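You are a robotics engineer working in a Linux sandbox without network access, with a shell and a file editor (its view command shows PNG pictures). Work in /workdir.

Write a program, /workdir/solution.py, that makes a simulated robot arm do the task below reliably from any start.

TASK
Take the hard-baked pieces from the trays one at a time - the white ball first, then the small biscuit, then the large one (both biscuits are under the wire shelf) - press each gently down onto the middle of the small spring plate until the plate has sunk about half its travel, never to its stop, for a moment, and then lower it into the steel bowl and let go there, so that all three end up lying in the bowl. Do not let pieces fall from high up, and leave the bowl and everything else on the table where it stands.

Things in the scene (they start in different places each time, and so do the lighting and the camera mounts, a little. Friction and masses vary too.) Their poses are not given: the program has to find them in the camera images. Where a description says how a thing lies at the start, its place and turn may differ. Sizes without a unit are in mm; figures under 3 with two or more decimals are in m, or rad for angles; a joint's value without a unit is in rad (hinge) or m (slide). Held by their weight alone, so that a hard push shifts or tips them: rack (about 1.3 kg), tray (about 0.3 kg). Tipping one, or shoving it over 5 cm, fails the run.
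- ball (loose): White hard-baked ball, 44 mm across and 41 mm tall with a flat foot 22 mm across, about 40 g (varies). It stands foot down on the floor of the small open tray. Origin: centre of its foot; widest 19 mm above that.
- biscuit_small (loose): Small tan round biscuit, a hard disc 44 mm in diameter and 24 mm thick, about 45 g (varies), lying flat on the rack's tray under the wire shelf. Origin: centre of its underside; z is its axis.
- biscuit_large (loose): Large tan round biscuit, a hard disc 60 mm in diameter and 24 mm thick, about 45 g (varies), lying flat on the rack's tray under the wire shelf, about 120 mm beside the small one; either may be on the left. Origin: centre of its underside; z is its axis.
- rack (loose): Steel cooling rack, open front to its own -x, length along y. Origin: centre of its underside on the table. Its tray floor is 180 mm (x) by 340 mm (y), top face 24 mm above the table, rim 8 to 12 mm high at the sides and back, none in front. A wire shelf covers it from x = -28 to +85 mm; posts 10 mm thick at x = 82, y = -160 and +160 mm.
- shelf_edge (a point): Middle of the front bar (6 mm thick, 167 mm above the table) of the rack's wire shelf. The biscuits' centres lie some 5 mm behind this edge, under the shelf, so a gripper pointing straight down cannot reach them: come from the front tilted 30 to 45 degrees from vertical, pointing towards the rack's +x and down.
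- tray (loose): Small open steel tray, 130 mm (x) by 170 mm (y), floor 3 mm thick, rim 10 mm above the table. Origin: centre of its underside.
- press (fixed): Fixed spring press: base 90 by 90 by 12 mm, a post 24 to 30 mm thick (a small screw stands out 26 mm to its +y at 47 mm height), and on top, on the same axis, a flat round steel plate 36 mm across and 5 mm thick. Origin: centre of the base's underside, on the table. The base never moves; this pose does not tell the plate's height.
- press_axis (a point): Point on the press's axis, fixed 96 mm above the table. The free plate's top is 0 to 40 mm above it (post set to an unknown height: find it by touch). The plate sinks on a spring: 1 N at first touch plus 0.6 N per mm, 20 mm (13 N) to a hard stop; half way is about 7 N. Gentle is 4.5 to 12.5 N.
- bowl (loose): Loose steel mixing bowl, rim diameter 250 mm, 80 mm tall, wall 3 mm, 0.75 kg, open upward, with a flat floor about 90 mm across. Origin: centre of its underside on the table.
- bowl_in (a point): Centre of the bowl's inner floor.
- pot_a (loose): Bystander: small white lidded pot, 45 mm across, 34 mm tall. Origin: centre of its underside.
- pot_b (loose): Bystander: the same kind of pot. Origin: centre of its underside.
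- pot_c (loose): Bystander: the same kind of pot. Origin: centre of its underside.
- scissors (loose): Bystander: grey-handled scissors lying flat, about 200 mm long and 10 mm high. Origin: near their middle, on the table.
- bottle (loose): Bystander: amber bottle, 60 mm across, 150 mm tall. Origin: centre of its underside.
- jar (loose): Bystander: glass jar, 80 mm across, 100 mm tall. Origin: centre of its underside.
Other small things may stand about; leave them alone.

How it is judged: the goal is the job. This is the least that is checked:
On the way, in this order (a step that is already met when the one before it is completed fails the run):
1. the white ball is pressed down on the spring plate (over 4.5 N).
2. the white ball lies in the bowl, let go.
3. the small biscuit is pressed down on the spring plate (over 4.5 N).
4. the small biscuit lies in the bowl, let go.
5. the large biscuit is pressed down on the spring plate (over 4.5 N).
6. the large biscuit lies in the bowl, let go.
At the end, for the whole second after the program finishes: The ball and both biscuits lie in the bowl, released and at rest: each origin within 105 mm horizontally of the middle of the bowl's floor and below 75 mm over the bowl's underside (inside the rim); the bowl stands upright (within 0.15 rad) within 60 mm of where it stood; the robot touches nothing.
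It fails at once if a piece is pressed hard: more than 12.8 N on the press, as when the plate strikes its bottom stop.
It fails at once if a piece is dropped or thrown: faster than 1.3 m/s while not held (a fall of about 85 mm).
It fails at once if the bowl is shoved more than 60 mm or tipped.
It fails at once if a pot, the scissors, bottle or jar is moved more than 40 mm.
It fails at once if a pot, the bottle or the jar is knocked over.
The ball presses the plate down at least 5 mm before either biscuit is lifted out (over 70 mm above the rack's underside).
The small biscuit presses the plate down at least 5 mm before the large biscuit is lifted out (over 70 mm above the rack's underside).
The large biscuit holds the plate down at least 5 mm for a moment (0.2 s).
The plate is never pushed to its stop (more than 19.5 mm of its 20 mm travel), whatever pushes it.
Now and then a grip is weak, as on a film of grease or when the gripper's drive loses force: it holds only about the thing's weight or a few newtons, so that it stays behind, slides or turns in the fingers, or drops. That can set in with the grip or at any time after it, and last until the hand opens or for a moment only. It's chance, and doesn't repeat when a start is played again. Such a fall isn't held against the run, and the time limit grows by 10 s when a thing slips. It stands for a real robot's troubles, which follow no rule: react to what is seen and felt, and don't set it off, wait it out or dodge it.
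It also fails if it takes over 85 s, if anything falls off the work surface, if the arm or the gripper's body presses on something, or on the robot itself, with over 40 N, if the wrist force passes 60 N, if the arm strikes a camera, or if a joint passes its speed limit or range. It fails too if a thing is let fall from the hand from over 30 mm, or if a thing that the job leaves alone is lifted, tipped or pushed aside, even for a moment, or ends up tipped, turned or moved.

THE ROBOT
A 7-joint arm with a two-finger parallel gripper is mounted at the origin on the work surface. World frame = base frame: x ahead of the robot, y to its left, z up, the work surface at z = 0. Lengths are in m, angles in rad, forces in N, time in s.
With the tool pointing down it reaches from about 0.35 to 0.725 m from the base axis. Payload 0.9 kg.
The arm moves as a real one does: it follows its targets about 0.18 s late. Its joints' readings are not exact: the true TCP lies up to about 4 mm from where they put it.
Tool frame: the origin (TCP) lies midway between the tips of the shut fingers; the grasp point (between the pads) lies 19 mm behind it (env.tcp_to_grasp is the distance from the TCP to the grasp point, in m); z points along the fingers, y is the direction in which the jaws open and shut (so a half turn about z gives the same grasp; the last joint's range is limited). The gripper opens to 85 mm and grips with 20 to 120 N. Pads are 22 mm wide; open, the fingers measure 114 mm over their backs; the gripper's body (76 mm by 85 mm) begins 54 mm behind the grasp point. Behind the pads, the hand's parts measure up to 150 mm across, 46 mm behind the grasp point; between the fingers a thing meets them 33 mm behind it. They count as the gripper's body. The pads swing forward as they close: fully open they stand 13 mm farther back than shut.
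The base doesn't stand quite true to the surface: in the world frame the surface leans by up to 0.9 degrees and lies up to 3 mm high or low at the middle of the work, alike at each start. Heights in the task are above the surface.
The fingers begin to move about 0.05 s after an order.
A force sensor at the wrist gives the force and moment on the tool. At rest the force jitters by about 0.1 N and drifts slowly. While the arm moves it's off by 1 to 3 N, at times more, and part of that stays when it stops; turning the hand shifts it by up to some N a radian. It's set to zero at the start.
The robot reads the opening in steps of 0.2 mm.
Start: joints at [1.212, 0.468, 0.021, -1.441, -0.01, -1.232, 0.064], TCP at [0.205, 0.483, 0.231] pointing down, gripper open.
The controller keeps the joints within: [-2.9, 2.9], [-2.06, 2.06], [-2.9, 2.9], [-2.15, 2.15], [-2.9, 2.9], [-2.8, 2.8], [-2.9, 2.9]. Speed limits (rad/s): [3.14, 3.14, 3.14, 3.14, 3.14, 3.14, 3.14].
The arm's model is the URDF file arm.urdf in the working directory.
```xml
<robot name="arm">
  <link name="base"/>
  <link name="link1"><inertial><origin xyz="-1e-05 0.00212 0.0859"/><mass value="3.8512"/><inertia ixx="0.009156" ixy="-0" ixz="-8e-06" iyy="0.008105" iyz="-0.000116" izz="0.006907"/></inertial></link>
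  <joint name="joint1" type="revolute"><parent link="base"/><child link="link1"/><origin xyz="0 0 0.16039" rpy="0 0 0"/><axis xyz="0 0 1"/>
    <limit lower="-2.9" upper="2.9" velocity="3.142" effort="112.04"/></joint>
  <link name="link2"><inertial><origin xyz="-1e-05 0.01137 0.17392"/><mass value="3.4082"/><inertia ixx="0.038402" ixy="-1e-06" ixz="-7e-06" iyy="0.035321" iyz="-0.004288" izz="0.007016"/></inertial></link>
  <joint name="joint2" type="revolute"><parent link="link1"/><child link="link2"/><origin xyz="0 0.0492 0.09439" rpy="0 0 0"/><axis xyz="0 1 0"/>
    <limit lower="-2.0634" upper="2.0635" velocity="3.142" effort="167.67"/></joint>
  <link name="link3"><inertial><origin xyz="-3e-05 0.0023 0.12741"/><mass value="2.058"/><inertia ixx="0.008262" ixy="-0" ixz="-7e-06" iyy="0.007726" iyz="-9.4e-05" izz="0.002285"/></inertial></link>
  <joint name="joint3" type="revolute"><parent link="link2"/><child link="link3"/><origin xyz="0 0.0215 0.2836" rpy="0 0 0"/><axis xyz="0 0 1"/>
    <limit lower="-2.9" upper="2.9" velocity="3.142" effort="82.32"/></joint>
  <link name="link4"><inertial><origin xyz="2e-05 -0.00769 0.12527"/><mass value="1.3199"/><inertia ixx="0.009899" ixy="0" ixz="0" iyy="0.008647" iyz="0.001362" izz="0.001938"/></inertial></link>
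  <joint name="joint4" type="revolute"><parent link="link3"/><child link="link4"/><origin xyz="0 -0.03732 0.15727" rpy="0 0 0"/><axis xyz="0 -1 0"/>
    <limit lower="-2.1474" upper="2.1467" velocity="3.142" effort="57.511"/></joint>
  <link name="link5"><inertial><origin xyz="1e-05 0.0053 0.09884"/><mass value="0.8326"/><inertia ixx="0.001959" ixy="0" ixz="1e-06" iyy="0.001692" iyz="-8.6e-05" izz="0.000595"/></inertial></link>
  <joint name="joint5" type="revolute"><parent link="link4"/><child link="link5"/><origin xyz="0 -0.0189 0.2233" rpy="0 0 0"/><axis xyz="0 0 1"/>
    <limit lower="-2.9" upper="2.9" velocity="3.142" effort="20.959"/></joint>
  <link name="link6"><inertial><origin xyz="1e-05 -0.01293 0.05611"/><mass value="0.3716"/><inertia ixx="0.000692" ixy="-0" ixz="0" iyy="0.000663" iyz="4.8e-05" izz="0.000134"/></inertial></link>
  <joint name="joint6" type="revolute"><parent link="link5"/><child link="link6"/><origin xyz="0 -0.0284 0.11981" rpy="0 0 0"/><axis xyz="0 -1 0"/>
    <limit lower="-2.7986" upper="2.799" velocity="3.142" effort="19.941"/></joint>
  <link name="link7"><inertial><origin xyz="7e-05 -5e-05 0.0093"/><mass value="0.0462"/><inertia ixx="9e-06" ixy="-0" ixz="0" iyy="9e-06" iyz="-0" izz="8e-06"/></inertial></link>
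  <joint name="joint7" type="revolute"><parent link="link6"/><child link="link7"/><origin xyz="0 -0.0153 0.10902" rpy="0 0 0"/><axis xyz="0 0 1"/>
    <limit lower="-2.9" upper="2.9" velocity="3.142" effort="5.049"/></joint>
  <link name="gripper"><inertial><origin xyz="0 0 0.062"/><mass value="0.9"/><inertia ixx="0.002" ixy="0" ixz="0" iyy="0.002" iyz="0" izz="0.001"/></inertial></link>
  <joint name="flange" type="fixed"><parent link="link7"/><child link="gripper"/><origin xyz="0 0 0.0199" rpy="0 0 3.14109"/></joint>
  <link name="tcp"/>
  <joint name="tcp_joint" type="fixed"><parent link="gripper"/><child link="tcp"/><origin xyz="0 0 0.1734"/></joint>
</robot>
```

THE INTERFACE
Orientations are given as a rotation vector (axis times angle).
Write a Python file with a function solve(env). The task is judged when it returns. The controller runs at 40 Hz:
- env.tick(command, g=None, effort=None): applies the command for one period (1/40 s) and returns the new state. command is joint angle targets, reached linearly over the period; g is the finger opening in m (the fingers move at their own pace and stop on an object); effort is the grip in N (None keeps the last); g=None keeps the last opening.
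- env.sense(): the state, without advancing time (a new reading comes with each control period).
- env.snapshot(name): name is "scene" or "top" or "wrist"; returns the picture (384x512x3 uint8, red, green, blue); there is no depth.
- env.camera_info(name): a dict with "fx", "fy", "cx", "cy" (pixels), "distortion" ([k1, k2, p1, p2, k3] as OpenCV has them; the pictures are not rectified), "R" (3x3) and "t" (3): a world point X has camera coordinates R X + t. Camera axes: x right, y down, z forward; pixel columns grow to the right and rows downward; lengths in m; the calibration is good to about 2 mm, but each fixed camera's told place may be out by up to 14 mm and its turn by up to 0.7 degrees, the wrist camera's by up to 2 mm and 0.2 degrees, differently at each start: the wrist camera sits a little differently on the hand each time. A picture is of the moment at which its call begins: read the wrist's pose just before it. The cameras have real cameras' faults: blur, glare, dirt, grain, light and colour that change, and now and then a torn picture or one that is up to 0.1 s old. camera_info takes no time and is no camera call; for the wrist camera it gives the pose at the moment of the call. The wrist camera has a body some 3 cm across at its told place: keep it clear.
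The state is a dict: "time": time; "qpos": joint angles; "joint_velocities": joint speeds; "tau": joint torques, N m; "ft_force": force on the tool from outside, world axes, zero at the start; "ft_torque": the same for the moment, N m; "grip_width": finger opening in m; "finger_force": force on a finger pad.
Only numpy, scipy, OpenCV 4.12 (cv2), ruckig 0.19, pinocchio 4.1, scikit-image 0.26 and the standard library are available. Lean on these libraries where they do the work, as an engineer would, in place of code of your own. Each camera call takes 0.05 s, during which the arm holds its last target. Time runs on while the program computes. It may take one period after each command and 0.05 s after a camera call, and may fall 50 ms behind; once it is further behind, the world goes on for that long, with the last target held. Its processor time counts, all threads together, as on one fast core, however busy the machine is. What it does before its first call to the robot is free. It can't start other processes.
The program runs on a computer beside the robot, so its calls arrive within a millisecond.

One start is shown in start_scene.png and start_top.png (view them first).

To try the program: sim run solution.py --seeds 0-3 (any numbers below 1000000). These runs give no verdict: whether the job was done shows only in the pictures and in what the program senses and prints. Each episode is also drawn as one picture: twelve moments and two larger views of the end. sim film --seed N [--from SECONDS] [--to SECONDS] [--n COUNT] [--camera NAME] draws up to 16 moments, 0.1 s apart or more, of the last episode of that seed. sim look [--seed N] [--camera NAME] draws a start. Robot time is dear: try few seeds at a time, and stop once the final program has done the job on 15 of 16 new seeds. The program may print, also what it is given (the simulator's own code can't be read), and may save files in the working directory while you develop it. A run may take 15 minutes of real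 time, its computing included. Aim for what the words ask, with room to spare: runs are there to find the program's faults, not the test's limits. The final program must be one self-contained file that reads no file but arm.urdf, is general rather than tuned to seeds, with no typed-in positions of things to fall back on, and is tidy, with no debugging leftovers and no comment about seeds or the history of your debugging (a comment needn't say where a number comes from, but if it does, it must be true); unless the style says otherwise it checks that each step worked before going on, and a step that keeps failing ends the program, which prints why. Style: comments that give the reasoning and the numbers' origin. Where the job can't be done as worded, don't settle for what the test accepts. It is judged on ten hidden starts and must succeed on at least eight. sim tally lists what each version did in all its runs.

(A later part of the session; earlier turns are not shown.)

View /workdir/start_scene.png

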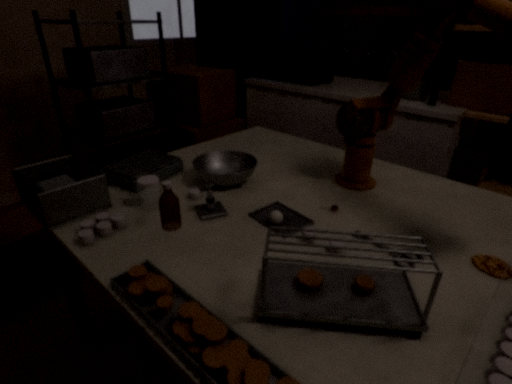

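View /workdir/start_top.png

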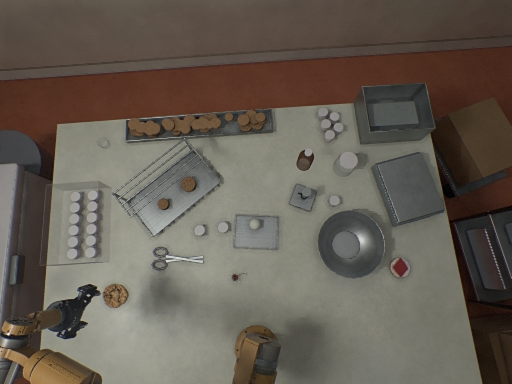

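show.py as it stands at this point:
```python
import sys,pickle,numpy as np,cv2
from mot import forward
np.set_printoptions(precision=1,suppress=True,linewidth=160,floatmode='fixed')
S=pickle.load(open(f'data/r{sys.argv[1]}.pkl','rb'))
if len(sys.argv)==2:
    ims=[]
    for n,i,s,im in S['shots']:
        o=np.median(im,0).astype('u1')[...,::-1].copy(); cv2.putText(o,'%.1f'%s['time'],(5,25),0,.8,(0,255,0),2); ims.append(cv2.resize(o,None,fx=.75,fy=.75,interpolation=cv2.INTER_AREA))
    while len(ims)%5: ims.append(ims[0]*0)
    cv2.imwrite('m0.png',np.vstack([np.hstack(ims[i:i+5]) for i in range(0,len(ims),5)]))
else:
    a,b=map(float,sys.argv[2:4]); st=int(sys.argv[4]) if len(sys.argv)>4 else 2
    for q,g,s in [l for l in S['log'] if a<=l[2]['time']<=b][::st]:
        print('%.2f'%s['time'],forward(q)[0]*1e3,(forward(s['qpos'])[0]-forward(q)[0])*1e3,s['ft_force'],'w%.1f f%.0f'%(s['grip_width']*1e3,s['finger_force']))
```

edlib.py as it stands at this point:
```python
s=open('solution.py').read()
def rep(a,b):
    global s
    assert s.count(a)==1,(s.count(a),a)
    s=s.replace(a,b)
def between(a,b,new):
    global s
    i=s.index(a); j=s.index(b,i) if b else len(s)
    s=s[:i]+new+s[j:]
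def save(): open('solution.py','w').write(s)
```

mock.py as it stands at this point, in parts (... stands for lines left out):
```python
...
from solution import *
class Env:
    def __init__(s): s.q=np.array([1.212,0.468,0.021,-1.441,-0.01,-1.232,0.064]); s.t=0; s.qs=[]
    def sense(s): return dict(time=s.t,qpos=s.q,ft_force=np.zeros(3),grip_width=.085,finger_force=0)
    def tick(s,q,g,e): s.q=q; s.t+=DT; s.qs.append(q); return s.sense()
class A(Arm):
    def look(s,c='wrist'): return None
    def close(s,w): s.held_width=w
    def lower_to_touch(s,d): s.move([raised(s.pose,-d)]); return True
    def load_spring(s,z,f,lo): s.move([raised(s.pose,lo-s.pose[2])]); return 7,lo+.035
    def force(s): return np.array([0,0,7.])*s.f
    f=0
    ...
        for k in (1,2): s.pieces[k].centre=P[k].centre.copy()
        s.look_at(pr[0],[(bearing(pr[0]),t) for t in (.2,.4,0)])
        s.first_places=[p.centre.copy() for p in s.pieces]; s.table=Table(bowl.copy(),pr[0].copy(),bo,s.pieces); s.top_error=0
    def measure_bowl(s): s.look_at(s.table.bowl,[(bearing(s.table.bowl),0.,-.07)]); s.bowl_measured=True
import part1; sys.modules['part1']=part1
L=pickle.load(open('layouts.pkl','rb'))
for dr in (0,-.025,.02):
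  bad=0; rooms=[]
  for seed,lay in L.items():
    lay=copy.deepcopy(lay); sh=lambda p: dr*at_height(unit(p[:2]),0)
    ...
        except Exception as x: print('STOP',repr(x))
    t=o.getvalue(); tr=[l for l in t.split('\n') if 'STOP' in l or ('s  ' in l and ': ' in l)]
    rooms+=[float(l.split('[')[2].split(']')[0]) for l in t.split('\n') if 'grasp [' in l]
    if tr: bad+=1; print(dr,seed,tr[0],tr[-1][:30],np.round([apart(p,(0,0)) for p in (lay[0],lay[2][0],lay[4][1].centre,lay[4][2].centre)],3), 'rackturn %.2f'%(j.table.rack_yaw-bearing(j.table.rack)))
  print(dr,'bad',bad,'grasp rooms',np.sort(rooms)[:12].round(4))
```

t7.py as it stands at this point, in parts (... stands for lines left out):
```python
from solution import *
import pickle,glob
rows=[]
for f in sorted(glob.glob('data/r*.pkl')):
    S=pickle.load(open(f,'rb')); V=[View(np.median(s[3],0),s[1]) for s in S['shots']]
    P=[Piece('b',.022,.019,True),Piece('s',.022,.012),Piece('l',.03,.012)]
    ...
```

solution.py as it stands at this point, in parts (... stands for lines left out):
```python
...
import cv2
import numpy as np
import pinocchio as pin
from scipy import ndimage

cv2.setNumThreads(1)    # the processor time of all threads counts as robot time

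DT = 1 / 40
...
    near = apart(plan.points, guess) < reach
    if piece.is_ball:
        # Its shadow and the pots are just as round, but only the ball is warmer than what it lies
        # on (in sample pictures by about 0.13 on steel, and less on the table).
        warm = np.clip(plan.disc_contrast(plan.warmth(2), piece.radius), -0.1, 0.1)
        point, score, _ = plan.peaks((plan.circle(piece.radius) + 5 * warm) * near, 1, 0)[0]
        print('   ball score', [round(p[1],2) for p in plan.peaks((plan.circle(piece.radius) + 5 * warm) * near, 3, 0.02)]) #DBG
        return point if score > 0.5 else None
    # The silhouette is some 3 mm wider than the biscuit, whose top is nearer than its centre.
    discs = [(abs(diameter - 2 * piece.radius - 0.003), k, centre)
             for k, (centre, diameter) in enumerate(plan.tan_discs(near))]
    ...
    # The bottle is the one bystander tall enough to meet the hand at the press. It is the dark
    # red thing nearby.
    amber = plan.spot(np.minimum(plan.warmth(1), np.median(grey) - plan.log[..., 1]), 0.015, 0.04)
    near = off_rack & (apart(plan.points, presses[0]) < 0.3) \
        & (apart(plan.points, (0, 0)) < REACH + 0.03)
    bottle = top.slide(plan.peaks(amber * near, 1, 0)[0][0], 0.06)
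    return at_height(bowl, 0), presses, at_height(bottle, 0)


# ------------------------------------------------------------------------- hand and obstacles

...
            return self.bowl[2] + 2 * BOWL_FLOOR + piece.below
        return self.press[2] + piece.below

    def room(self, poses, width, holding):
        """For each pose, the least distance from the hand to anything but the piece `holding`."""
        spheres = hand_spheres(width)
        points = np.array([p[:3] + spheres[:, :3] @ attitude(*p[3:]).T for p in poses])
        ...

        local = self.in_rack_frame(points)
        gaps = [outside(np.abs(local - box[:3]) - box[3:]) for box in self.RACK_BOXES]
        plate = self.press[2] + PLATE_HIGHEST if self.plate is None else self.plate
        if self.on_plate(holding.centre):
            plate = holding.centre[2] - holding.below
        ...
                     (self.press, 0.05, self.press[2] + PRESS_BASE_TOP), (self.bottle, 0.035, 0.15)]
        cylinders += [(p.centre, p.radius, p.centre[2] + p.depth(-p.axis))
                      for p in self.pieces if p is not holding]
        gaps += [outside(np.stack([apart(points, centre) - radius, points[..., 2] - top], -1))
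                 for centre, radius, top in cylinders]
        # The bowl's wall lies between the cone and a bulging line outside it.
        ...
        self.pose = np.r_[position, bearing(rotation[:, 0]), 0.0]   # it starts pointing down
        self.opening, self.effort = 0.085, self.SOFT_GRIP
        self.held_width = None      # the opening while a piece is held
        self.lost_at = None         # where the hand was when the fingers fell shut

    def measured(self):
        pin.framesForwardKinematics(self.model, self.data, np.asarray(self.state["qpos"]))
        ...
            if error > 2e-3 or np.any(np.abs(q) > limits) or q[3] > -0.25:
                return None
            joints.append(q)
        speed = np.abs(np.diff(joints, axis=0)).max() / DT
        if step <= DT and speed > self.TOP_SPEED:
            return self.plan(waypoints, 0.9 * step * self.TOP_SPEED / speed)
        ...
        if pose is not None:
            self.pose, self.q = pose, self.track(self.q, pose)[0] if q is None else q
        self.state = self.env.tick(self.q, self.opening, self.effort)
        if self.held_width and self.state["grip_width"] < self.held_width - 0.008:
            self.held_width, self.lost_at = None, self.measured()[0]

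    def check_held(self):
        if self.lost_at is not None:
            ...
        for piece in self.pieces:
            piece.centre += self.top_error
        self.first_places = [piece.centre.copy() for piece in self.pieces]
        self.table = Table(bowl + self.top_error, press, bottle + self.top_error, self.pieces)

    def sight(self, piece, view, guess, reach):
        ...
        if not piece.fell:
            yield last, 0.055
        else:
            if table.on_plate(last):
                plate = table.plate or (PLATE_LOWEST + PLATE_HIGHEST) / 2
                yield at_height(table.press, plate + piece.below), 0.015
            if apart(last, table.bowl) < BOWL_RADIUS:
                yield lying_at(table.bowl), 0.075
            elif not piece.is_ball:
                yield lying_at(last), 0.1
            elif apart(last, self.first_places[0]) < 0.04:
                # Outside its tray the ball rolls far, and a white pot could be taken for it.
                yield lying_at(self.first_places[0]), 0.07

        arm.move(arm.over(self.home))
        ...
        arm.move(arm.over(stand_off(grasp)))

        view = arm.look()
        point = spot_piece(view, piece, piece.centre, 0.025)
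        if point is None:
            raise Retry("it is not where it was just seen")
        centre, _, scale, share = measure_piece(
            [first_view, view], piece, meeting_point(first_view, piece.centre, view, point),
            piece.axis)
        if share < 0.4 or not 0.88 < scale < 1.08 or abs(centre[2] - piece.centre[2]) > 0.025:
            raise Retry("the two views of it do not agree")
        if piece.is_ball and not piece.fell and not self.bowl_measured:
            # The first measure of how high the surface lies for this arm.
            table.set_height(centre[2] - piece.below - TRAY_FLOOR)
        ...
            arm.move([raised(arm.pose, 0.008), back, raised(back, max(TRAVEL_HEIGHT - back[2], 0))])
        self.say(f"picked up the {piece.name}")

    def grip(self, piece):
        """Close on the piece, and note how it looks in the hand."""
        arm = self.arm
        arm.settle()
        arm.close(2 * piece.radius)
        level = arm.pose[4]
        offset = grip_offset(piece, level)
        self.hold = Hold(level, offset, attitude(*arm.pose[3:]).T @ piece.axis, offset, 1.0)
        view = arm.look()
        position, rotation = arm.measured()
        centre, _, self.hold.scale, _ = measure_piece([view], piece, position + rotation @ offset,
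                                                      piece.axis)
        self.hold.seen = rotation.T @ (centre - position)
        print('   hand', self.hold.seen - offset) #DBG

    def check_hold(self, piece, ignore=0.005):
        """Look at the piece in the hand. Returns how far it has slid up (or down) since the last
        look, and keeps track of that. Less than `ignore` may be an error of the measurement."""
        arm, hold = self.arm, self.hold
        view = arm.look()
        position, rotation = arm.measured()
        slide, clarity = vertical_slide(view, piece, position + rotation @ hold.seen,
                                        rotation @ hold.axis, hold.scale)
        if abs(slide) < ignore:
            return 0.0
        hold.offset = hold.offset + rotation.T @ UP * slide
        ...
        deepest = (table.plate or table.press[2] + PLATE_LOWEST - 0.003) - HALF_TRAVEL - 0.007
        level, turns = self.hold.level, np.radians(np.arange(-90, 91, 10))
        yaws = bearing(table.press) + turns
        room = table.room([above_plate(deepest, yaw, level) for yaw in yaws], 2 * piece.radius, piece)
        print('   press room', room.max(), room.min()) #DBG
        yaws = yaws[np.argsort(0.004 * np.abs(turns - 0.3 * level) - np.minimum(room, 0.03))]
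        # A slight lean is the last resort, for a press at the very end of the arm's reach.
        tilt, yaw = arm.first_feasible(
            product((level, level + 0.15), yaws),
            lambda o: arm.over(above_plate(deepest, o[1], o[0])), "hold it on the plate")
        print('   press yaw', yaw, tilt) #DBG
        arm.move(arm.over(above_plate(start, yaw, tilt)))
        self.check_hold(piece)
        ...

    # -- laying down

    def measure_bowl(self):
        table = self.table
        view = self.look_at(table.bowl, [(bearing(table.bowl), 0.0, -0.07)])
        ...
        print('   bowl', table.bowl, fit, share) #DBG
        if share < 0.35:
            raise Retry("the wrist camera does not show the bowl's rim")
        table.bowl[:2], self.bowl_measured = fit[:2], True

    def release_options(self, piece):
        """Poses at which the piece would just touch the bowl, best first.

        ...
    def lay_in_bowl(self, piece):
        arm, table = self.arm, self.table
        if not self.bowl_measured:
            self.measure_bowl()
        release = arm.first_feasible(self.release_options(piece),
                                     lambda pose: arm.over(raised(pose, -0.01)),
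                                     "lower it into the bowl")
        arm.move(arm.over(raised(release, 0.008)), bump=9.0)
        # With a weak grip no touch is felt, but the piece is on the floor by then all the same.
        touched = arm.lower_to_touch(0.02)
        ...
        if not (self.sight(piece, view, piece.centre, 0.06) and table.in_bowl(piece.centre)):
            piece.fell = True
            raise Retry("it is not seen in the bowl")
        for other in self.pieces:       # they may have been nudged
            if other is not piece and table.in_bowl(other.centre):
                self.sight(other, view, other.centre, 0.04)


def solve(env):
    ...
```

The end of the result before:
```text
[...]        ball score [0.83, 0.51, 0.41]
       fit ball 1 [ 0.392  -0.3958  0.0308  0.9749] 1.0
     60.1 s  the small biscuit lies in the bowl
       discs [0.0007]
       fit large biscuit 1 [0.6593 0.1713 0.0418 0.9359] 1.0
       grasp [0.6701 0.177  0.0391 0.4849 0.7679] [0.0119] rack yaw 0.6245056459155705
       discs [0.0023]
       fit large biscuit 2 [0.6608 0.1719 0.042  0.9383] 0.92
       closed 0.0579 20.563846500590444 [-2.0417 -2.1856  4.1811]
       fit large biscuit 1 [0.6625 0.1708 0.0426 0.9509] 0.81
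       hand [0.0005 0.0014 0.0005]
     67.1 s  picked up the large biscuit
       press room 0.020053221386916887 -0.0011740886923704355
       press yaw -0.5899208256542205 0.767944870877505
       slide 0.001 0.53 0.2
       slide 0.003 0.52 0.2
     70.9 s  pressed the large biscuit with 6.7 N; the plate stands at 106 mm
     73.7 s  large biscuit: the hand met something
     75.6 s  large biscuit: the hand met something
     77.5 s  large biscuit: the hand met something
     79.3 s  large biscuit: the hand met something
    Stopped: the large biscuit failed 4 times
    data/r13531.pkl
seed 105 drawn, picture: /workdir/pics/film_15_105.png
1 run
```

```bash
cd /workdir; python show.py 48578 50.3 52.1 3; echo; python show.py 48578 58.9 64.3 6; python show.py 13531 72.8 73.7 2;  python show.py 13531
```

View /workdir/m0.png

```text
50.30 [528.9 312.4  36.3] [-0.0 -0.2  0.3] [-0.3 -0.5  0.6] w61.2 f0
50.38 [528.9 312.4  36.3] [ 0.3 -0.0  0.6] [-1.3 -0.5  4.0] w58.3 f21
50.45 [528.9 312.4  36.3] [ 0.2 -0.0  0.6] [-1.9 -0.8  4.6] w58.1 f20
50.67 [528.9 312.4  36.6] [-0.0  0.2 -0.1] [-0.5 -0.0  0.3] w59.4 f4
50.75 [528.9 312.4  39.0] [-0.0  0.0 -2.8] [-0.3 -0.0  1.0] w59.4 f4
50.83 [528.7 312.3  42.6] [-0.5 -0.6 -7.5] [0.5 0.1 0.2] w59.6 f4
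50.90 [526.5 311.4  45.8] [ 1.1 -0.2 -9.7] [ 0.7 -0.5 -0.8] w59.6 f4
50.98 [520.6 308.8  49.7] [  6.0   1.7 -10.7] [-0.1 -0.5 -0.4] w59.6 f2
51.05 [511.0 304.7  56.0] [ 12.3   4.0 -13.9] [0.9 0.3 1.1] w59.1 f2
51.12 [499.0 299.6  63.8] [ 18.5   6.2 -18.0] [-0.3 -0.4 -1.4] w57.5 f4
51.20 [486.7 294.3  72.3] [ 22.4   8.2 -21.2] [-0.5 -1.5  1.2] w48.2 f0
51.27 [476.0 289.7  83.2] [ 22.9   9.1 -25.0] [0.8 0.2 1.3] w36.7 f0
51.35 [468.6 286.6  97.5] [ 19.7   8.5 -30.4] [ 0.7 -0.6  1.9] w24.7 f0
51.42 [465.1 285.1 114.9] [ 13.8   6.4 -36.4] [-0.1  1.3  0.1] w12.7 f0
51.50 [464.5 284.8 134.6] [  7.4   3.9 -41.9] [-1.1 -0.1  0.7] w1.2 f0
51.58 [464.5 284.8 155.7] [  3.2   2.1 -46.1] [-0.9 -2.9 -0.8] w0.0 f0
51.65 [464.5 284.8 175.8] [  0.9   1.0 -47.5] [1.3 0.9 0.5] w0.0 f0
51.73 [464.5 284.8 192.3] [ -0.1   0.6 -44.3] [-1.2 -2.4 -0.4] w0.0 f0
51.80 [464.5 284.8 203.5] [ -0.5   0.5 -36.4] [-1.4 -0.2  0.3] w0.0 f0
51.88 [464.5 284.8 208.9] [ -0.6   0.6 -25.6] [ 0.1 -1.0  2.3] w0.0 f0
51.95 [464.5 284.8 210.0] [ -0.7   0.5 -14.9] [ 0.6 -1.0  1.1] w0.0 f0
52.02 [464.5 284.8 210.0] [-0.8  0.3 -7.9] [-1.3 -0.7 -0.0] w0.0 f0
52.10 [464.5 284.8 210.0] [-0.9  0.0 -4.4] [-0.5 -0.0  0.9] w9.7 f0

58.90 [456.0 289.7 210.0] [-0.5  0.4 -3.0] [ 0.1 -0.7 -0.3] w56.2 f42
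59.05 [456.4 288.8 210.0] [-0.6  0.9 -1.4] [-0.1  0.3 -0.9] w56.2 f42
59.20 [458.0 285.0 210.0] [-0.8  4.4  0.6] [-0.9  0.7  0.1] w56.2 f42
59.35 [461.2 277.2 210.0] [-2.7  8.2  0.6] [-0.4  0.3 -0.0] w56.2 f42
59.50 [466.4 264.6 210.0] [-5.0 12.8  0.2] [-0.1  0.7 -0.4] w56.2 f42
59.65 [473.6 247.3 210.0] [-7.1 17.9  0.1] [ 0.2  0.1 -1.6] w56.2 f42
59.80 [482.6 225.6 210.0] [-8.7 22.4  0.3] [-0.9  1.3  1.0] w56.2 f43
59.95 [493.0 200.4 210.0] [-10.6  26.8   0.2] [0.3 0.5 0.4] w56.2 f43
60.10 [504.6 172.6 210.0] [-12.1  30.2  -0.0] [-1.6 -0.1  1.8] w56.2 f43
60.25 [516.6 143.5 210.0] [-13.2  32.2  -0.3] [-1.5  2.0 -0.3] w56.2 f43
60.40 [528.6 114.6 210.0] [-13.6  32.8  -0.6] [-0.5 -0.7 -1.1] w56.2 f43
60.55 [540.0  87.0 210.0] [-13.3  31.6  -0.8] [-0.7 -0.6 -0.2] w56.2 f43
60.70 [550.3  62.0 210.0] [-12.1  28.3  -0.1] [ 1.9  0.5 -2.9] w56.2 f43
60.85 [559.2  40.7 210.0] [-12.3  23.4  -0.1] [ 0.4 -0.3  0.0] w56.2 f43
61.00 [566.1  23.9 210.0] [-10.4  18.2  -0.0] [-1.1 -0.0 -0.2] w56.2 f43
61.15 [571.1  11.8 209.0] [-8.3 12.8  1.0] [-0.7 -1.0  1.2] w56.2 f43
61.30 [574.2   4.4 203.8] [-5.9  9.1  5.3] [-0.1 -1.1 -0.0] w56.2 f42
61.45 [575.6   1.0 193.6] [-3.7  5.7 11.0] [ 0.9 -1.3  0.3] w56.2 f42
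61.60 [575.9   0.2 179.9] [-2.3  3.1 15.8] [-0.9 -0.0 -0.0] w56.2 f42
61.75 [575.9   0.2 165.5] [ 0.4  1.3 19.1] [-0.1 -1.2 -0.1] w56.2 f42
61.90 [575.9   0.2 153.4] [ 0.5  0.9 17.3] [-0.3 -0.4 -1.8] w56.2 f42
62.05 [575.9   0.2 145.8] [ 0.5  0.9 12.8] [-0.3  0.3  0.9] w56.2 f42
62.20 [575.9   0.2 143.1] [ 0.4 -0.3  7.5] [-0.0  0.1 -0.1] w56.2 f42
62.35 [575.9   0.2 142.9] [-0.1 -2.3  2.4] [ 0.2 -1.8 -1.0] w56.2 f42
62.50 [575.9   0.2 142.9] [-1.2 -0.8 -0.1] [ 0.3 -0.1 -0.4] w56.2 f42
62.65 [575.9   0.2 142.9] [-1.1  0.1 -0.4] [ 0.1 -0.5 -0.0] w56.2 f42
62.95 [575.9   0.2 142.9] [-0.2  0.0 -0.1] [-0.0 -0.6 -0.1] w56.2 f42
63.10 [575.9   0.2 140.4] [-0.0  0.2  2.4] [-0.1 -0.5 -0.3] w56.2 f42
63.25 [575.9   0.2 136.7] [-0.0 -0.2  3.8] [ 0.2 -0.5  0.2] w56.2 f42
63.40 [575.9   0.2 132.9] [-0.1 -0.1  3.9] [-0.6 -0.2 -0.1] w56.2 f42
63.55 [575.9   0.2 129.2] [0.0 0.1 4.1] [-0.3 -0.7  1.2] w56.2 f43
63.70 [575.9   0.2 125.4] [0.3 0.2 4.6] [-1.2 -0.9  2.9] w56.2 f43
63.85 [575.9   0.2 123.2] [0.4 0.2 3.3] [-1.3 -0.5  5.1] w56.2 f43
64.00 [575.9   0.2 122.5] [0.4 0.2 1.7] [-2.4 -0.5  6.6] w56.2 f43
64.15 [575.9   0.2 122.7] [0.5 0.2 0.9] [-1.8 -0.2  7.0] w56.2 f43
72.82 [ 454.3 -416.3   42.0] [-0.1  1.2 15.4] [-0.2 -0.7 -1.0] w56.7 f43
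72.87 [ 454.3 -416.3   42.0] [ 2.5 -1.2 11.8] [ 1.3 -1.5 21.5] w56.7 f44
72.92 [ 454.3 -416.3   42.2] [ 4.8 -3.7 10.9] [ 1.6 -3.1 25.3] w56.7 f44
72.97 [ 454.3 -416.3   49.7] [ 5.8 -5.0  3.0] [ 2.3 -4.9 26.7] w56.7 f45
73.02 [ 454.3 -416.3   72.2] [  6.0  -5.3 -19.4] [ 1.9 -4.1 23.9] w56.7 f44
73.07 [ 454.3 -416.3   88.6] [  4.0  -4.1 -35.1] [ 3.1 -4.7  5.5] w56.7 f43
73.12 [ 454.3 -416.3   88.6] [ -0.9  -0.5 -31.6] [-2.4  0.7 -1.3] w56.7 f43
73.17 [ 454.3 -416.3   88.6] [ -2.0   1.1 -23.7] [-0.4 -0.8  0.9] w56.7 f43
73.22 [ 454.3 -416.3   88.6] [ -1.9   1.7 -16.3] [-1.0 -2.0  1.9] w56.7 f43
73.27 [ 454.3 -416.3   88.6] [ -1.7   1.8 -11.0] [ 0.1 -2.7  0.4] w56.7 f43
73.32 [ 454.3 -416.3   88.6] [-1.4  1.6 -7.5] [ 0.2 -1.3  0.7] w56.7 f43
73.37 [ 454.3 -416.3   88.6] [-1.2  1.3 -5.3] [ 0.6 -1.2 -0.6] w56.7 f43
73.42 [ 454.3 -416.3   88.6] [-1.1  1.1 -4.0] [ 0.4 -1.6 -0.1] w56.7 f43
73.47 [ 454.3 -416.3   88.6] [-1.0  1.0 -3.2] [ 0.6 -1.5 -0.2] w56.7 f43
73.52 [ 454.3 -416.3   88.6] [-0.8  0.9 -2.6] [ 0.4 -1.8 -0.2] w56.7 f43
73.57 [ 454.3 -416.3   88.6] [-0.7  0.7 -2.1] [ 0.4 -1.6 -0.1] w56.7 f43
73.62 [ 454.3 -416.3   88.6] [-0.6  0.6 -1.6] [ 0.2 -1.8 -0.5] w56.7 f43
73.67 [ 454.3 -416.3   88.6] [-0.5  0.5 -1.3] [-0.0 -1.4 -0.2] w56.7 f43
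```

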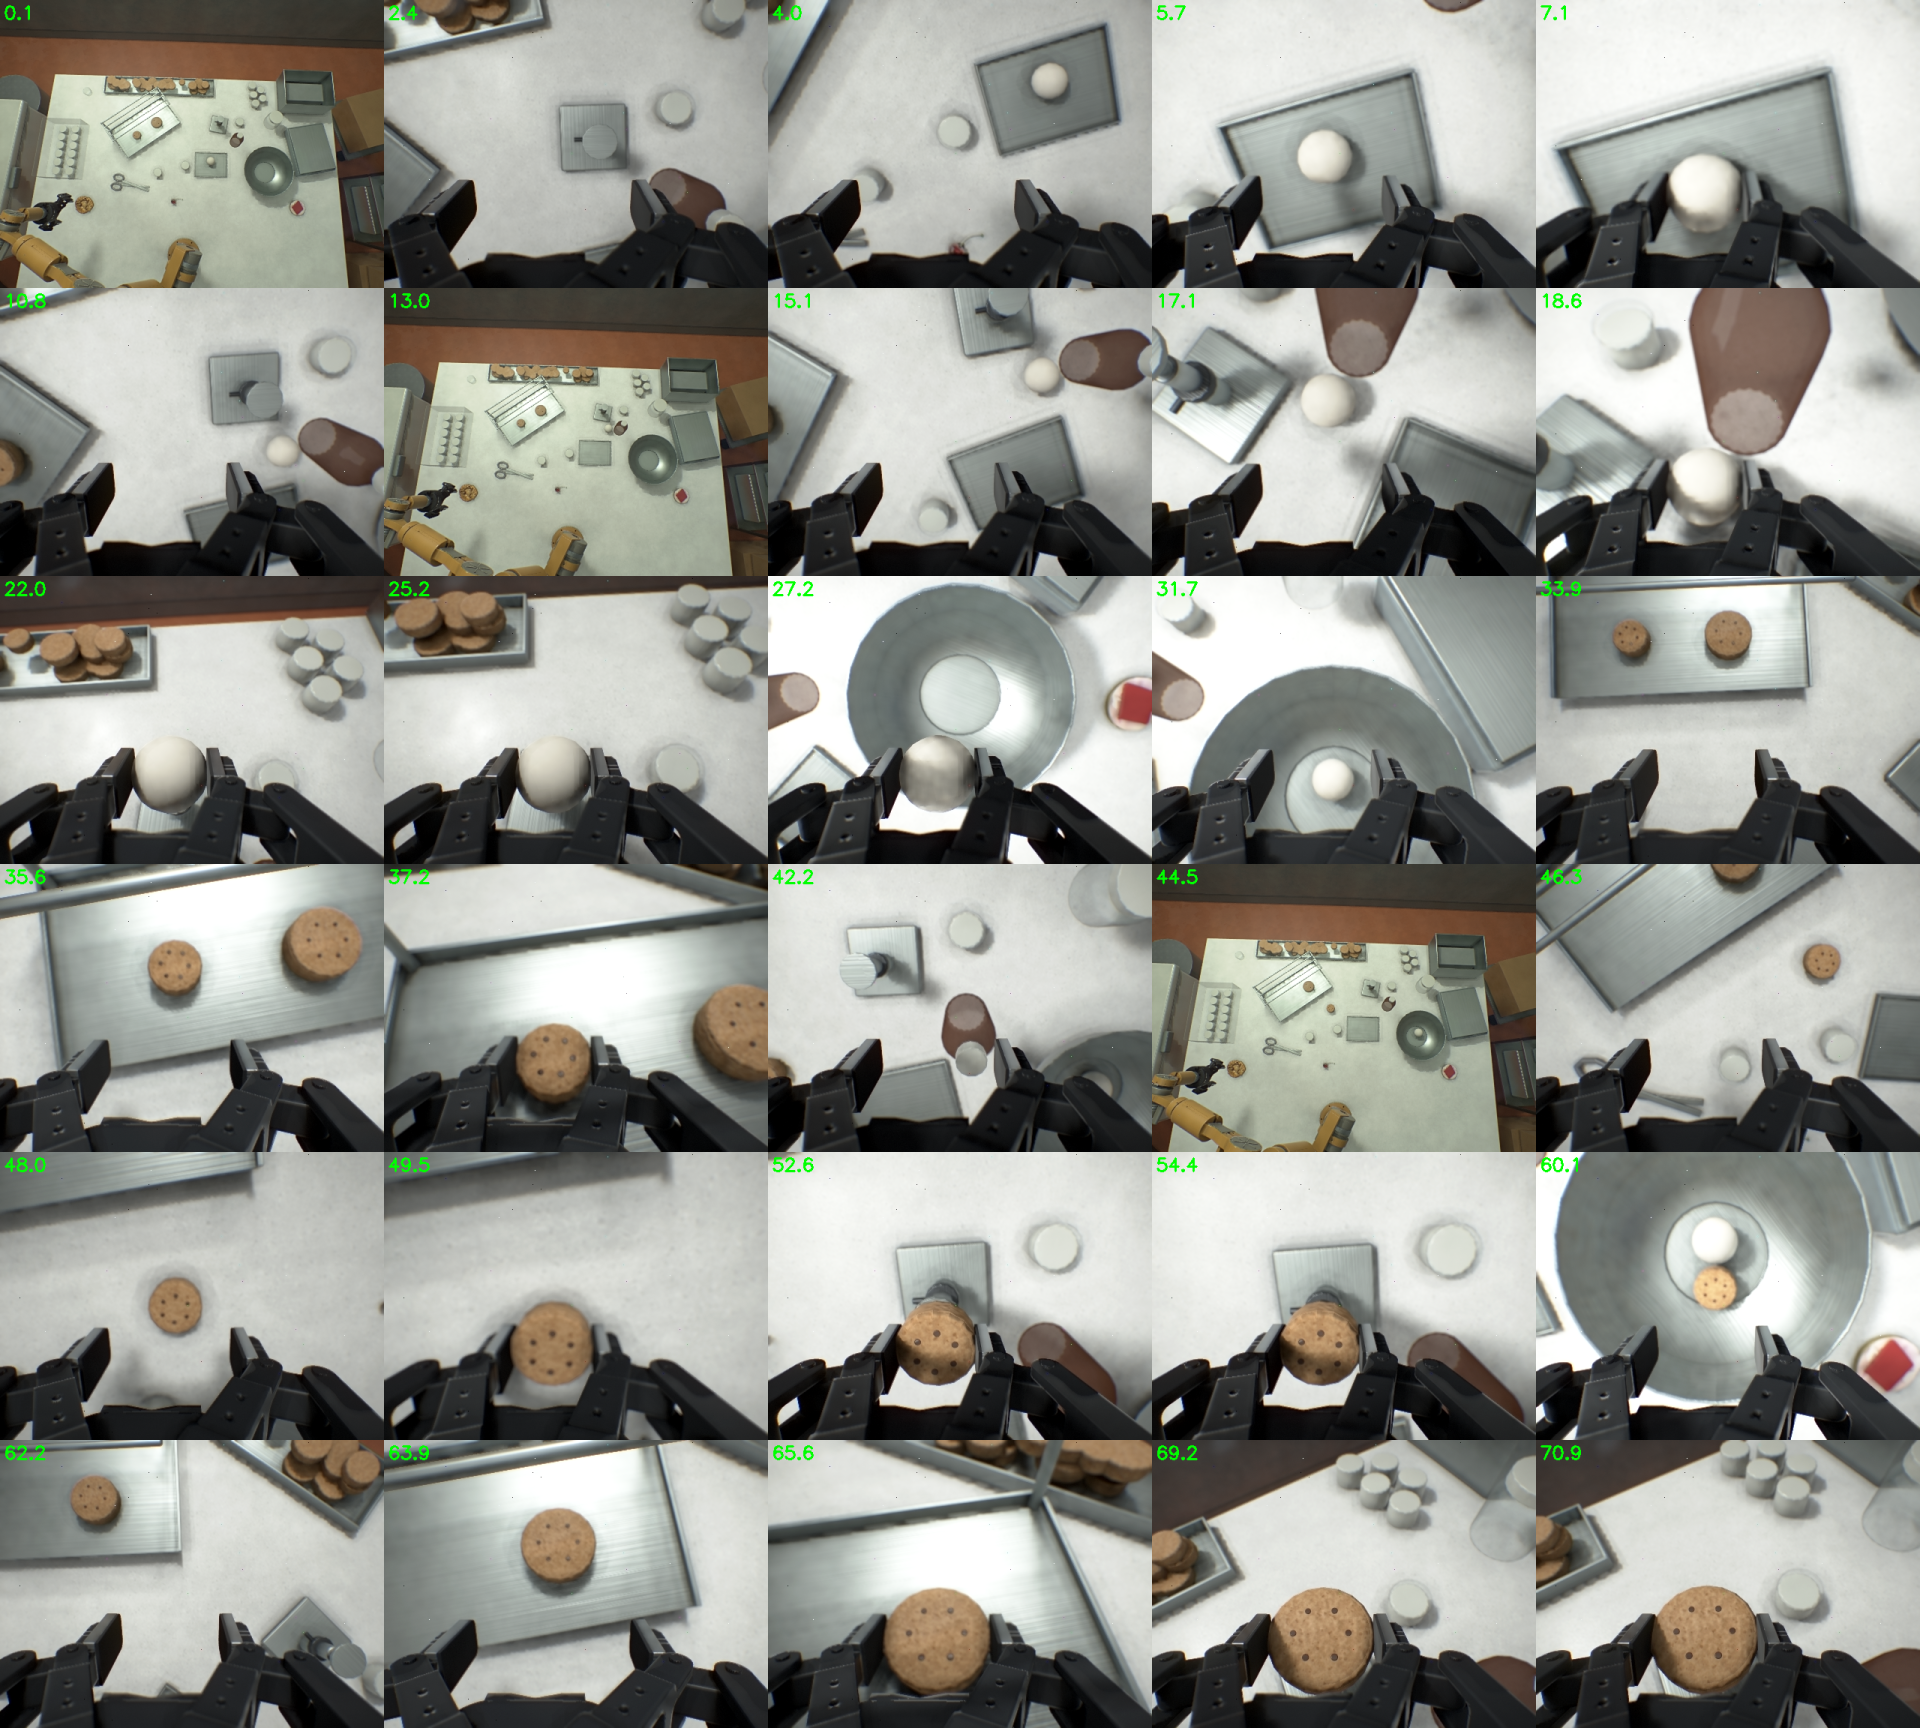

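```bash
cd /workdir; python - <<'E'
from edlib import *
# ball vs biscuit
between("        warm = np.clip(plan.disc_contrast","    # The silhouette is some",'''        # A biscuit is far warmer still, and counts against.
        warmth = plan.warmth(2)
        biscuit = ndimage.binary_dilation(ndimage.binary_opening(warmth > 0.28, iterations=4),
                                          iterations=2)
        warm = np.clip(plan.disc_contrast(warmth * ~biscuit, piece.radius), -0.1, 0.1)
        scores = (plan.circle(piece.radius) + 5 * warm) * (near & ~biscuit)
        point, score, _ = plan.peaks(scores, 1, 0)[0]
        print('   ball score', [round(p[1],2) for p in plan.peaks(scores, 3, 0.02)], round(float(warmth[_]),2)) #DBG
        return point if score > 0.5 else None
''')
rep("and less on the table).\n        # A biscuit is far warmer still, and counts against.\n","and less on the table). Biscuits,\n        # far warmer still, are blanked out.\n")
# bottle
between("    near = off_rack & (apart(plan.points, presses[0])","\n\n# -----",'''    near = off_rack & (apart(plan.points, presses[0]) < 0.3)
    point, score, _ = plan.peaks(amber * near, 1, 0)[0]
    print('   amber', round(score,3), top.slide(point, .06)) #DBG
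    bottle = at_height(top.slide(point, 0.06), 0) if score > 0.03 else None
    return at_height(bowl, 0), presses, bottle
''')
rep('''        self.table = Table(bowl + self.top_error, press, bottle + self.top_error, self.pieces)''','''        if bottle is not None:
            bottle += self.top_error
        self.table = Table(bowl + self.top_error, press, bottle, self.pieces)''')
between("        plate = self.press[2] + PLATE_HIGHEST if","        gaps += [outside(np.stack",'''        # Upright cylinders, as axis, radius and top.
        cylinders = [(p.centre, p.radius, p.centre[2] + p.depth(p.axis))
                     for p in self.pieces if p is not piece]
        if self.bottle is not None:
            cylinders.append((self.bottle, 0.04, 0.155))    # 10 mm fatter, for the map's error
        if not pressing:
            plate = self.plate or self.press[2] + PLATE_HIGHEST
            if self.on_plate(piece.centre):
                plate = piece.centre[2] - piece.below
            cylinders += [(self.press, 0.018, plate), (self.press, 0.027, self.press[2] + 0.053),
                          (self.press, 0.05, self.press[2] + PRESS_BASE_TOP)]
''')
rep('''    def room(self, poses, width, holding):
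        """For each pose, the least distance from the hand to anything but the piece `holding`."""''','''    def room(self, poses, width, piece, pressing=False):
        """For each pose, the least distance from the hand to anything but the piece, or the
        press if that is being worked on."""''')
rep('''        room = table.room([above_plate(deepest, yaw, level) for yaw in yaws], 2 * piece.radius, piece)
        print('   press room', room.max(), room.min()) #DBG
        yaws = yaws[np.argsort(0.004 * np.abs(turns - 0.3 * level) - np.minimum(room, 0.03))]
''','''        room = table.room([above_plate(deepest, yaw, level) for yaw in yaws], 2 * piece.radius,
                          piece, pressing=True)
        # A tilted hand spares the elbow best when it points a little to the left.
        order = np.argsort(0.01 * np.abs(turns - 0.3 * level) - np.minimum(room, 0.035))
        rooms=dict(zip(yaws,room)) #DBG
        yaws = yaws[order[room[order] > 0]]
''')
rep("print('   press yaw', yaw, tilt)","print('   press yaw', yaw, tilt, 'ROOM', round(rooms[yaw],4))")
# local slowing
between("        speed = np.abs(np.diff(joints","    def over(",'''        poses, joints = np.vstack([self.pose, poses]), np.array(joints)
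        # Near the straight wrist the joints turn fast: stretch time smoothly around such places.
        stretch = np.maximum(np.abs(np.diff(joints, axis=0)).max(1) / (self.TOP_SPEED * step), 1)
        stretch = ndimage.uniform_filter1d(ndimage.maximum_filter1d(stretch, 9), 9)
        clock = np.r_[0, np.cumsum(stretch)]
        path = interp1d(clock, np.hstack([poses, joints]), axis=0)(
            np.minimum(np.arange(1, clock[-1] + 1), clock[-1]))
        return [(row[:5], row[5:]) for row in path]

''')
rep("from scipy import ndimage\n","from scipy import ndimage\nfrom scipy.interpolate import interp1d\n")
# where it fell
rep('''        if self.held_width and self.state["grip_width"] < self.held_width - 0.008:
            self.held_width, self.lost_at = None, self.measured()[0]
''','''        if self.state["finger_force"] > 0.2:
            # The target leads the hand by about the time of a fall, so it marks where a piece
            # that is lost now will land.
            self.last_felt = self.pose[:3].copy()
        if self.held_width and self.state["grip_width"] < self.held_width - 0.008:
            self.held_width, self.lost_at = None, self.last_felt
''')
rep("        self.lost_at = None         # where the hand was when the fingers fell shut\n","        self.last_felt = position   # where the fingers last pressed on something\n        self.lost_at = None         # the same, once they have fallen shut on nothing\n")
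rep("            if table.on_plate(last):\n                plate","            if apart(last, table.press) < 0.05:\n                plate")
rep("yield lying_at(last), 0.1\n","yield lying_at(last), 0.12\n")
rep("apart(last, self.first_places[0]) < 0.04","apart(last, self.first_places[0]) < 0.06"); rep("lying_at(self.first_places[0]), 0.07","lying_at(self.first_places[0]), 0.075")
# second view
between("        point = spot_piece(view, piece, piece.centre, 0.025)","        if share < 0.4 or",'''        point = spot_piece(view, piece, piece.centre, 0.025)
        start = piece.centre if point is None else \\
            meeting_point(first_view, piece.centre, view, point)
        centre, _, scale, share = measure_piece([first_view, view], piece, start, piece.axis)
''')
# weak grip felt before lifting
between("    def grip(self, piece):","    def check_hold",'''    def grip(self, piece):
        """Close on the piece, and note how it looks in the hand. If the fingers are felt to have
        gone slack by then, let go and take hold again while the piece still lies where it was."""
        arm = self.arm
        for _ in range(3):
            arm.settle()
            arm.close(2 * piece.radius)
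            view = arm.look()
            arm.tick()
            if arm.state["finger_force"] > 0.5 * arm.SOFT_GRIP:
                break
            self.say(f"the grip on the {piece.name} is slack")
            arm.open(2 * piece.radius + 0.016)
        else:
            raise Retry("the grip stays slack")
        level = arm.pose[4]
        offset = grip_offset(piece, level)
        position, rotation = arm.measured()
        centre, _, scale, _ = measure_piece([view], piece, position + rotation @ offset, piece.axis)
        self.hold = Hold(level, offset, rotation.T @ piece.axis, rotation.T @ (centre - position),
                         scale)
        print('   hand', self.hold.seen - offset) #DBG

''')
rep('''        self.seen_dummy''','') if 0 else None
between("    def lower_to_touch","    def load_spring",'''    def lower_to_touch(self, lowest, speed, threshold):
        """Go down until the force rises by `threshold`, but no lower than `lowest`."""
        zero = self.resting_force()
        for _ in range(int((self.pose[2] - lowest) / (speed * DT)) + 6):
            self.tick(raised(self.pose, max(-speed * DT, lowest - self.pose[2])))
            self.check_held()
            if self.force()[2] - zero > threshold:
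                # The target is ahead of the arm: take it back to where the hand is.
                self.tick(raised(self.pose, self.measured()[0][2] + 0.0005 - self.pose[2]))
                return True
        return False

''')
between("        arm.move(arm.over(raised(release, 0.008))","        position, rotation = arm.measured()\n        piece.centre = position",'''        # Feel the way down from the height of the other pieces' tops. Steel is hard and the arm
        # is late, so the last bit is slow. With a weak grip no touch is felt, but the piece is on
        # the floor by the end all the same.
        arm.move(arm.over(raised(release, 0.035)), bump=9.0)
        if arm.lower_to_touch(release[2] + 0.007, 0.035, 3.5):
            arm.move([raised(arm.pose, 0.003)])
        touched = arm.lower_to_touch(release[2] - 0.012, 0.01, 2.0)
        print('   release', release, table.room([release], 2*piece.radius+.012, piece), touched, round(arm.pose[2] - release[2],4)) #DBG
        if arm.pose[2] > release[2] + 0.02:
            self.bowl_measured = False
            raise Retry("something is in the way in the bowl")
''')
rep('''        for other in self.pieces:       # they may have been nudged
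            if other is not piece and table.in_bowl(other.centre):
                self.sight(other, view, other.centre, 0.04)
''','''        self.sight_others(piece, view)

    def sight_others(self, piece, view):
        """Update where the other pieces in the bowl lie: they may have been nudged."""
        for other in self.pieces:
            if other is not piece and self.table.in_bowl(other.centre):
                self.sight(other, view, other.centre, 0.06)
''')
rep("def measure_bowl(self):","def measure_bowl(self, piece):"); rep("self.measure_bowl()","self.measure_bowl(piece)")
rep("        table.bowl[:2], self.bowl_measured = fit[:2], True\n","        table.bowl[:2], self.bowl_measured = fit[:2], True\n        self.sight_others(piece, view)\n")
rep("if piece.is_ball and not piece.fell and not self.bowl_measured:","if piece.is_ball and not piece.fell:")
save()
E
sed -i 's/def measure_bowl(s)/def measure_bowl(s,p)/; s/def lower_to_touch(s,d): s.move(\[raised(s.pose,-d)\]); return True/def lower_to_touch(s,d,a,b): s.move([raised(s.pose,d-s.pose[2])]); return False/; s/finger_force=0/finger_force=20/' mock.py
echo "  print('press rooms',np.sort(prs)[:10]); print('times',np.sort(ts)[-5:],'speed',max(sp))" >> mock.py
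sed -i "s/bad=0; rooms=\[\]/bad=0; rooms=[]; prs=[]; ts=[]; sp=[]/; s/^    if tr: bad/    prs+=[float(l.split('ROOM')[1]) for l in t.split('\\\\n') if 'ROOM' in l]; ts.append(e.t); sp.append(np.abs(np.diff(e.qs,axis=0)).max()*40)\n    if tr: bad/" mock.py
cat > t9.py <<'E'
from solution import *
import pickle,glob
np.set_printoptions(precision=3,suppress=True,linewidth=200)
T=pickle.load(open('tops.pkl','rb')); L=pickle.load(open('layouts.pkl','rb'))
import io,contextlib
for s,(im,info) in T.items():
    P=[Piece('b',.022,.019,True),Piece('s',.022,.012),Piece('l',.03,.012)]; o=io.StringIO()
    with contextlib.redirect_stdout(o): bowl,pr,bo=survey(View(im,info),*P)
    print(s,o.getvalue().split()[1],'' if bo is not None and apart(bo,L[s][3])<.012 else (bo,L[s][3]),end='; ')
print()
for f in sorted(glob.glob('data/r*.pkl')):
    S=pickle.load(open(f,'rb')); V=[View(np.median(s[3],0),s[1]) for s in S['shots']]
    bowl,pr,bo=survey(V[0],*P); print(f)
    spot_piece(V[2],P[0],P[0].centre,.07)
    for v,s in zip(V,S['shots']):
        if s[0]=='wrist' and apart(v.eye,bowl)<.1 and .05<s[2]['grip_width'] and s[2]['finger_force']<1: spot_piece(v,P[0],bowl+.027*UP,.08)
E
python t9.py; python mock.py
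```

```text
10 0.144 ; 11 0.161 ; 12 0.254 ; 13 0.093 (array([ 0.85 , -0.048,  0.   ]), array([ 0.681, -0.276,  0.   ])); 14 0.257 ; 15 0.145 ; 16 0.206 ; 17 0.127 ; 18 0.188 ; 19 0.151 ; 20 0.292 ; 21 0.206 ; 22 0.193 ; 23 0.266 ; 24 0.135 ; 25 0.182 ; 26 0.195 (array([ 0.838, -0.219,  0.   ]), array([ 0.802, -0.006,  0.   ])); 27 0.191 ; 28 0.198 ; 29 0.181 ; 30 0.222 ; 31 0.184 ; 32 0.179 ; 33 0.221 ; 34 0.261 (array([ 0.823, -0.223,  0.   ]), array([ 0.776, -0.208,  0.   ])); 35 0.226 ; 36 0.16 (array([ 0.882, -0.054,  0.   ]), array([ 0.69 , -0.305,  0.   ])); 37 0.177 ; 38 0.255 ; 39 0.122 (array([ 0.847, -0.048,  0.   ]), array([ 0.648, -0.241,  0.   ])); 40 0.203 ; 41 0.192 ; 42 0.207 ; 43 0.198 ; 44 0.12 ; 45 0.249 ; 46 0.252 ; 47 0.172 ; 48 0.147 ; 49 0.127 ; 50 0.213 ; 51 0.21 ; 52 0.213 ; 53 0.194 ; 54 0.168 ; 55 0.11 ; 56 0.13 ; 57 0.226 ; 58 0.18 ; 59 0.111 ; 60 0.159 ; 61 0.133 (array([ 0.855, -0.001,  0.   ]), array([ 0.672, -0.297,  0.   ])); 62 0.196 ; 63 0.189 ; 64 0.123 ; 65 0.211 ; 66 0.115 (array([ 0.84 , -0.048,  0.   ]), array([ 0.802, -0.039,  0.   ])); 67 0.224 ; 68 0.158 ; 69 0.169 ; 
   amber 0.222 [ 0.714 -0.27   0.06 ]
data/r03002.pkl
   ball score [1.18, 0.7, 0.45] 0.01
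   ball score [0.94, 0.36, 0.34] 0.11
   ball score [0.99, 0.4, 0.36] 0.11
   ball score [1.03, 0.5, 0.37] 0.09
   ball score [1.12, 0.45, 0.38] 0.1
   ball score [1.03, 0.36, 0.32] 0.08
   ball score [1.03, 0.39, 0.31] 0.08
   ball score [0.99, 0.36, 0.32] 0.08
   ball score [1.02, 0.36, 0.32] 0.08
   ball score [1.03, 0.38, 0.31] 0.08
   ball score [0.98, 0.36, 0.32] 0.08
   ball score [1.03, 0.37, 0.32] 0.08
   ball score [1.04, 0.39, 0.33] 0.08
   amber 0.266 [ 0.651 -0.27   0.06 ]
data/r08312.pkl
   ball score [1.21, 0.39, 0.31] 0.06
   ball score [0.59, 0.45, 0.43] 0.03
   ball score [0.61, 0.49, 0.4] -0.02
   ball score [0.71, 0.33, 0.32] -0.03
   amber 0.145 [ 0.882 -0.048  0.06 ]
data/r13531.pkl
   ball score [1.34, 0.35, 0.34] 0.07
   ball score [0.89, 0.44, 0.37] 0.06
   ball score [0.79, 0.45, 0.24] 0.01
   amber 0.225 [ 0.734 -0.306  0.06 ]
data/r13663.pkl
   ball score [1.27, 0.39, 0.33] 0.08
   ball score [0.87, 0.51, 0.38] 0.13
   ball score [1.01, 0.42, 0.35] 0.1
   ball score [0.95, 0.37, 0.36] 0.06
   amber 0.178 [ 0.675 -0.252  0.06 ]
data/r48578.pkl
   ball score [1.1, 0.7, 0.41] 0.06
   ball score [0.76, 0.48, 0.4] 0.08
   ball score [0.84, 0.34, 0.33] 0.07
   ball score [1.14, 0.42, 0.36] 0.08
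   amber 0.202 [ 0.773 -0.246  0.06 ]
data/r81947.pkl
   ball score [1.09, 0.67, 0.47] 0.0
   ball score [0.98, 0.44, 0.32] 0.08
   ball score [0.86, 0.45, 0.44] 0.07
   ball score [0.86, 0.34, 0.25] 0.05
   ball score [0.82, 0.38, 0.3] 0.05
   ball score [0.84, 0.36, 0.26] 0.04
   ball score [0.69, 0.35, 0.35] 0.04
   ball score [0.92, 0.31, 0.26] 0.03
   amber 0.158 [ 0.749 -0.264  0.06 ]
data/r86575.pkl
   ball score [0.71, 0.46, 0.45] -0.03
   ball score [1.07, 0.36, 0.34] 0.12
   ball score [0.96, 0.38, 0.37] 0.12
   ball score [0.88, 0.41, 0.36] 0.09
   amber 0.161 [ 0.734 -0.43   0.06 ]
data/r91561.pkl
   ball score [0.85, 0.56, 0.33] 0.04
   ball score [0.9, 0.38, 0.38] 0.08
   ball score [1.02, 0.42, 0.33] 0.04
   ball score [0.84, 0.5, 0.42] 0.02
0 bad 0 grasp rooms [0.0071 0.0071 0.0079 0.0129 0.0143 0.0143 0.0143 0.0143 0.0143 0.0143
 0.0143 0.0143]
press rooms [0.025  0.0339 0.0345 0.0356 0.0357 0.036  0.0392 0.0407 0.0407 0.0416]
times [35.15  35.175 35.175 35.325 35.575] speed 2.000000000000006
-0.025 19  32.9 s  large biscuit: no way to lower it into the bowl within the arm's range and clear of other things STOP Failure('the large biscui [0.393 0.595 0.64  0.659] rackturn -0.15
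-0.025 bad 1 grasp rooms [0.0033 0.0046 0.0071 0.0107 0.0129 0.0143 0.0143 0.0143 0.0143 0.0143
 0.0143 0.0143]
press rooms [0.0251 0.0342 0.0348 0.035  0.0364 0.0374 0.0374 0.0376 0.0381 0.039 ]
times [36.225 36.25  36.35  36.55  36.9  ] speed 2.000000000000006
0.02 bad 0 grasp rooms [0.0071 0.0107 0.0143 0.0143 0.0143 0.0143 0.0143 0.0143 0.0143 0.0143
 0.0143 0.0143]
press rooms [0.0249 0.035  0.0357 0.0359 0.0359 0.0387 0.0405 0.0412 0.042  0.0421]
times [35.225 35.225 35.275 35.35  35.75 ] speed 2.000000000000002
```

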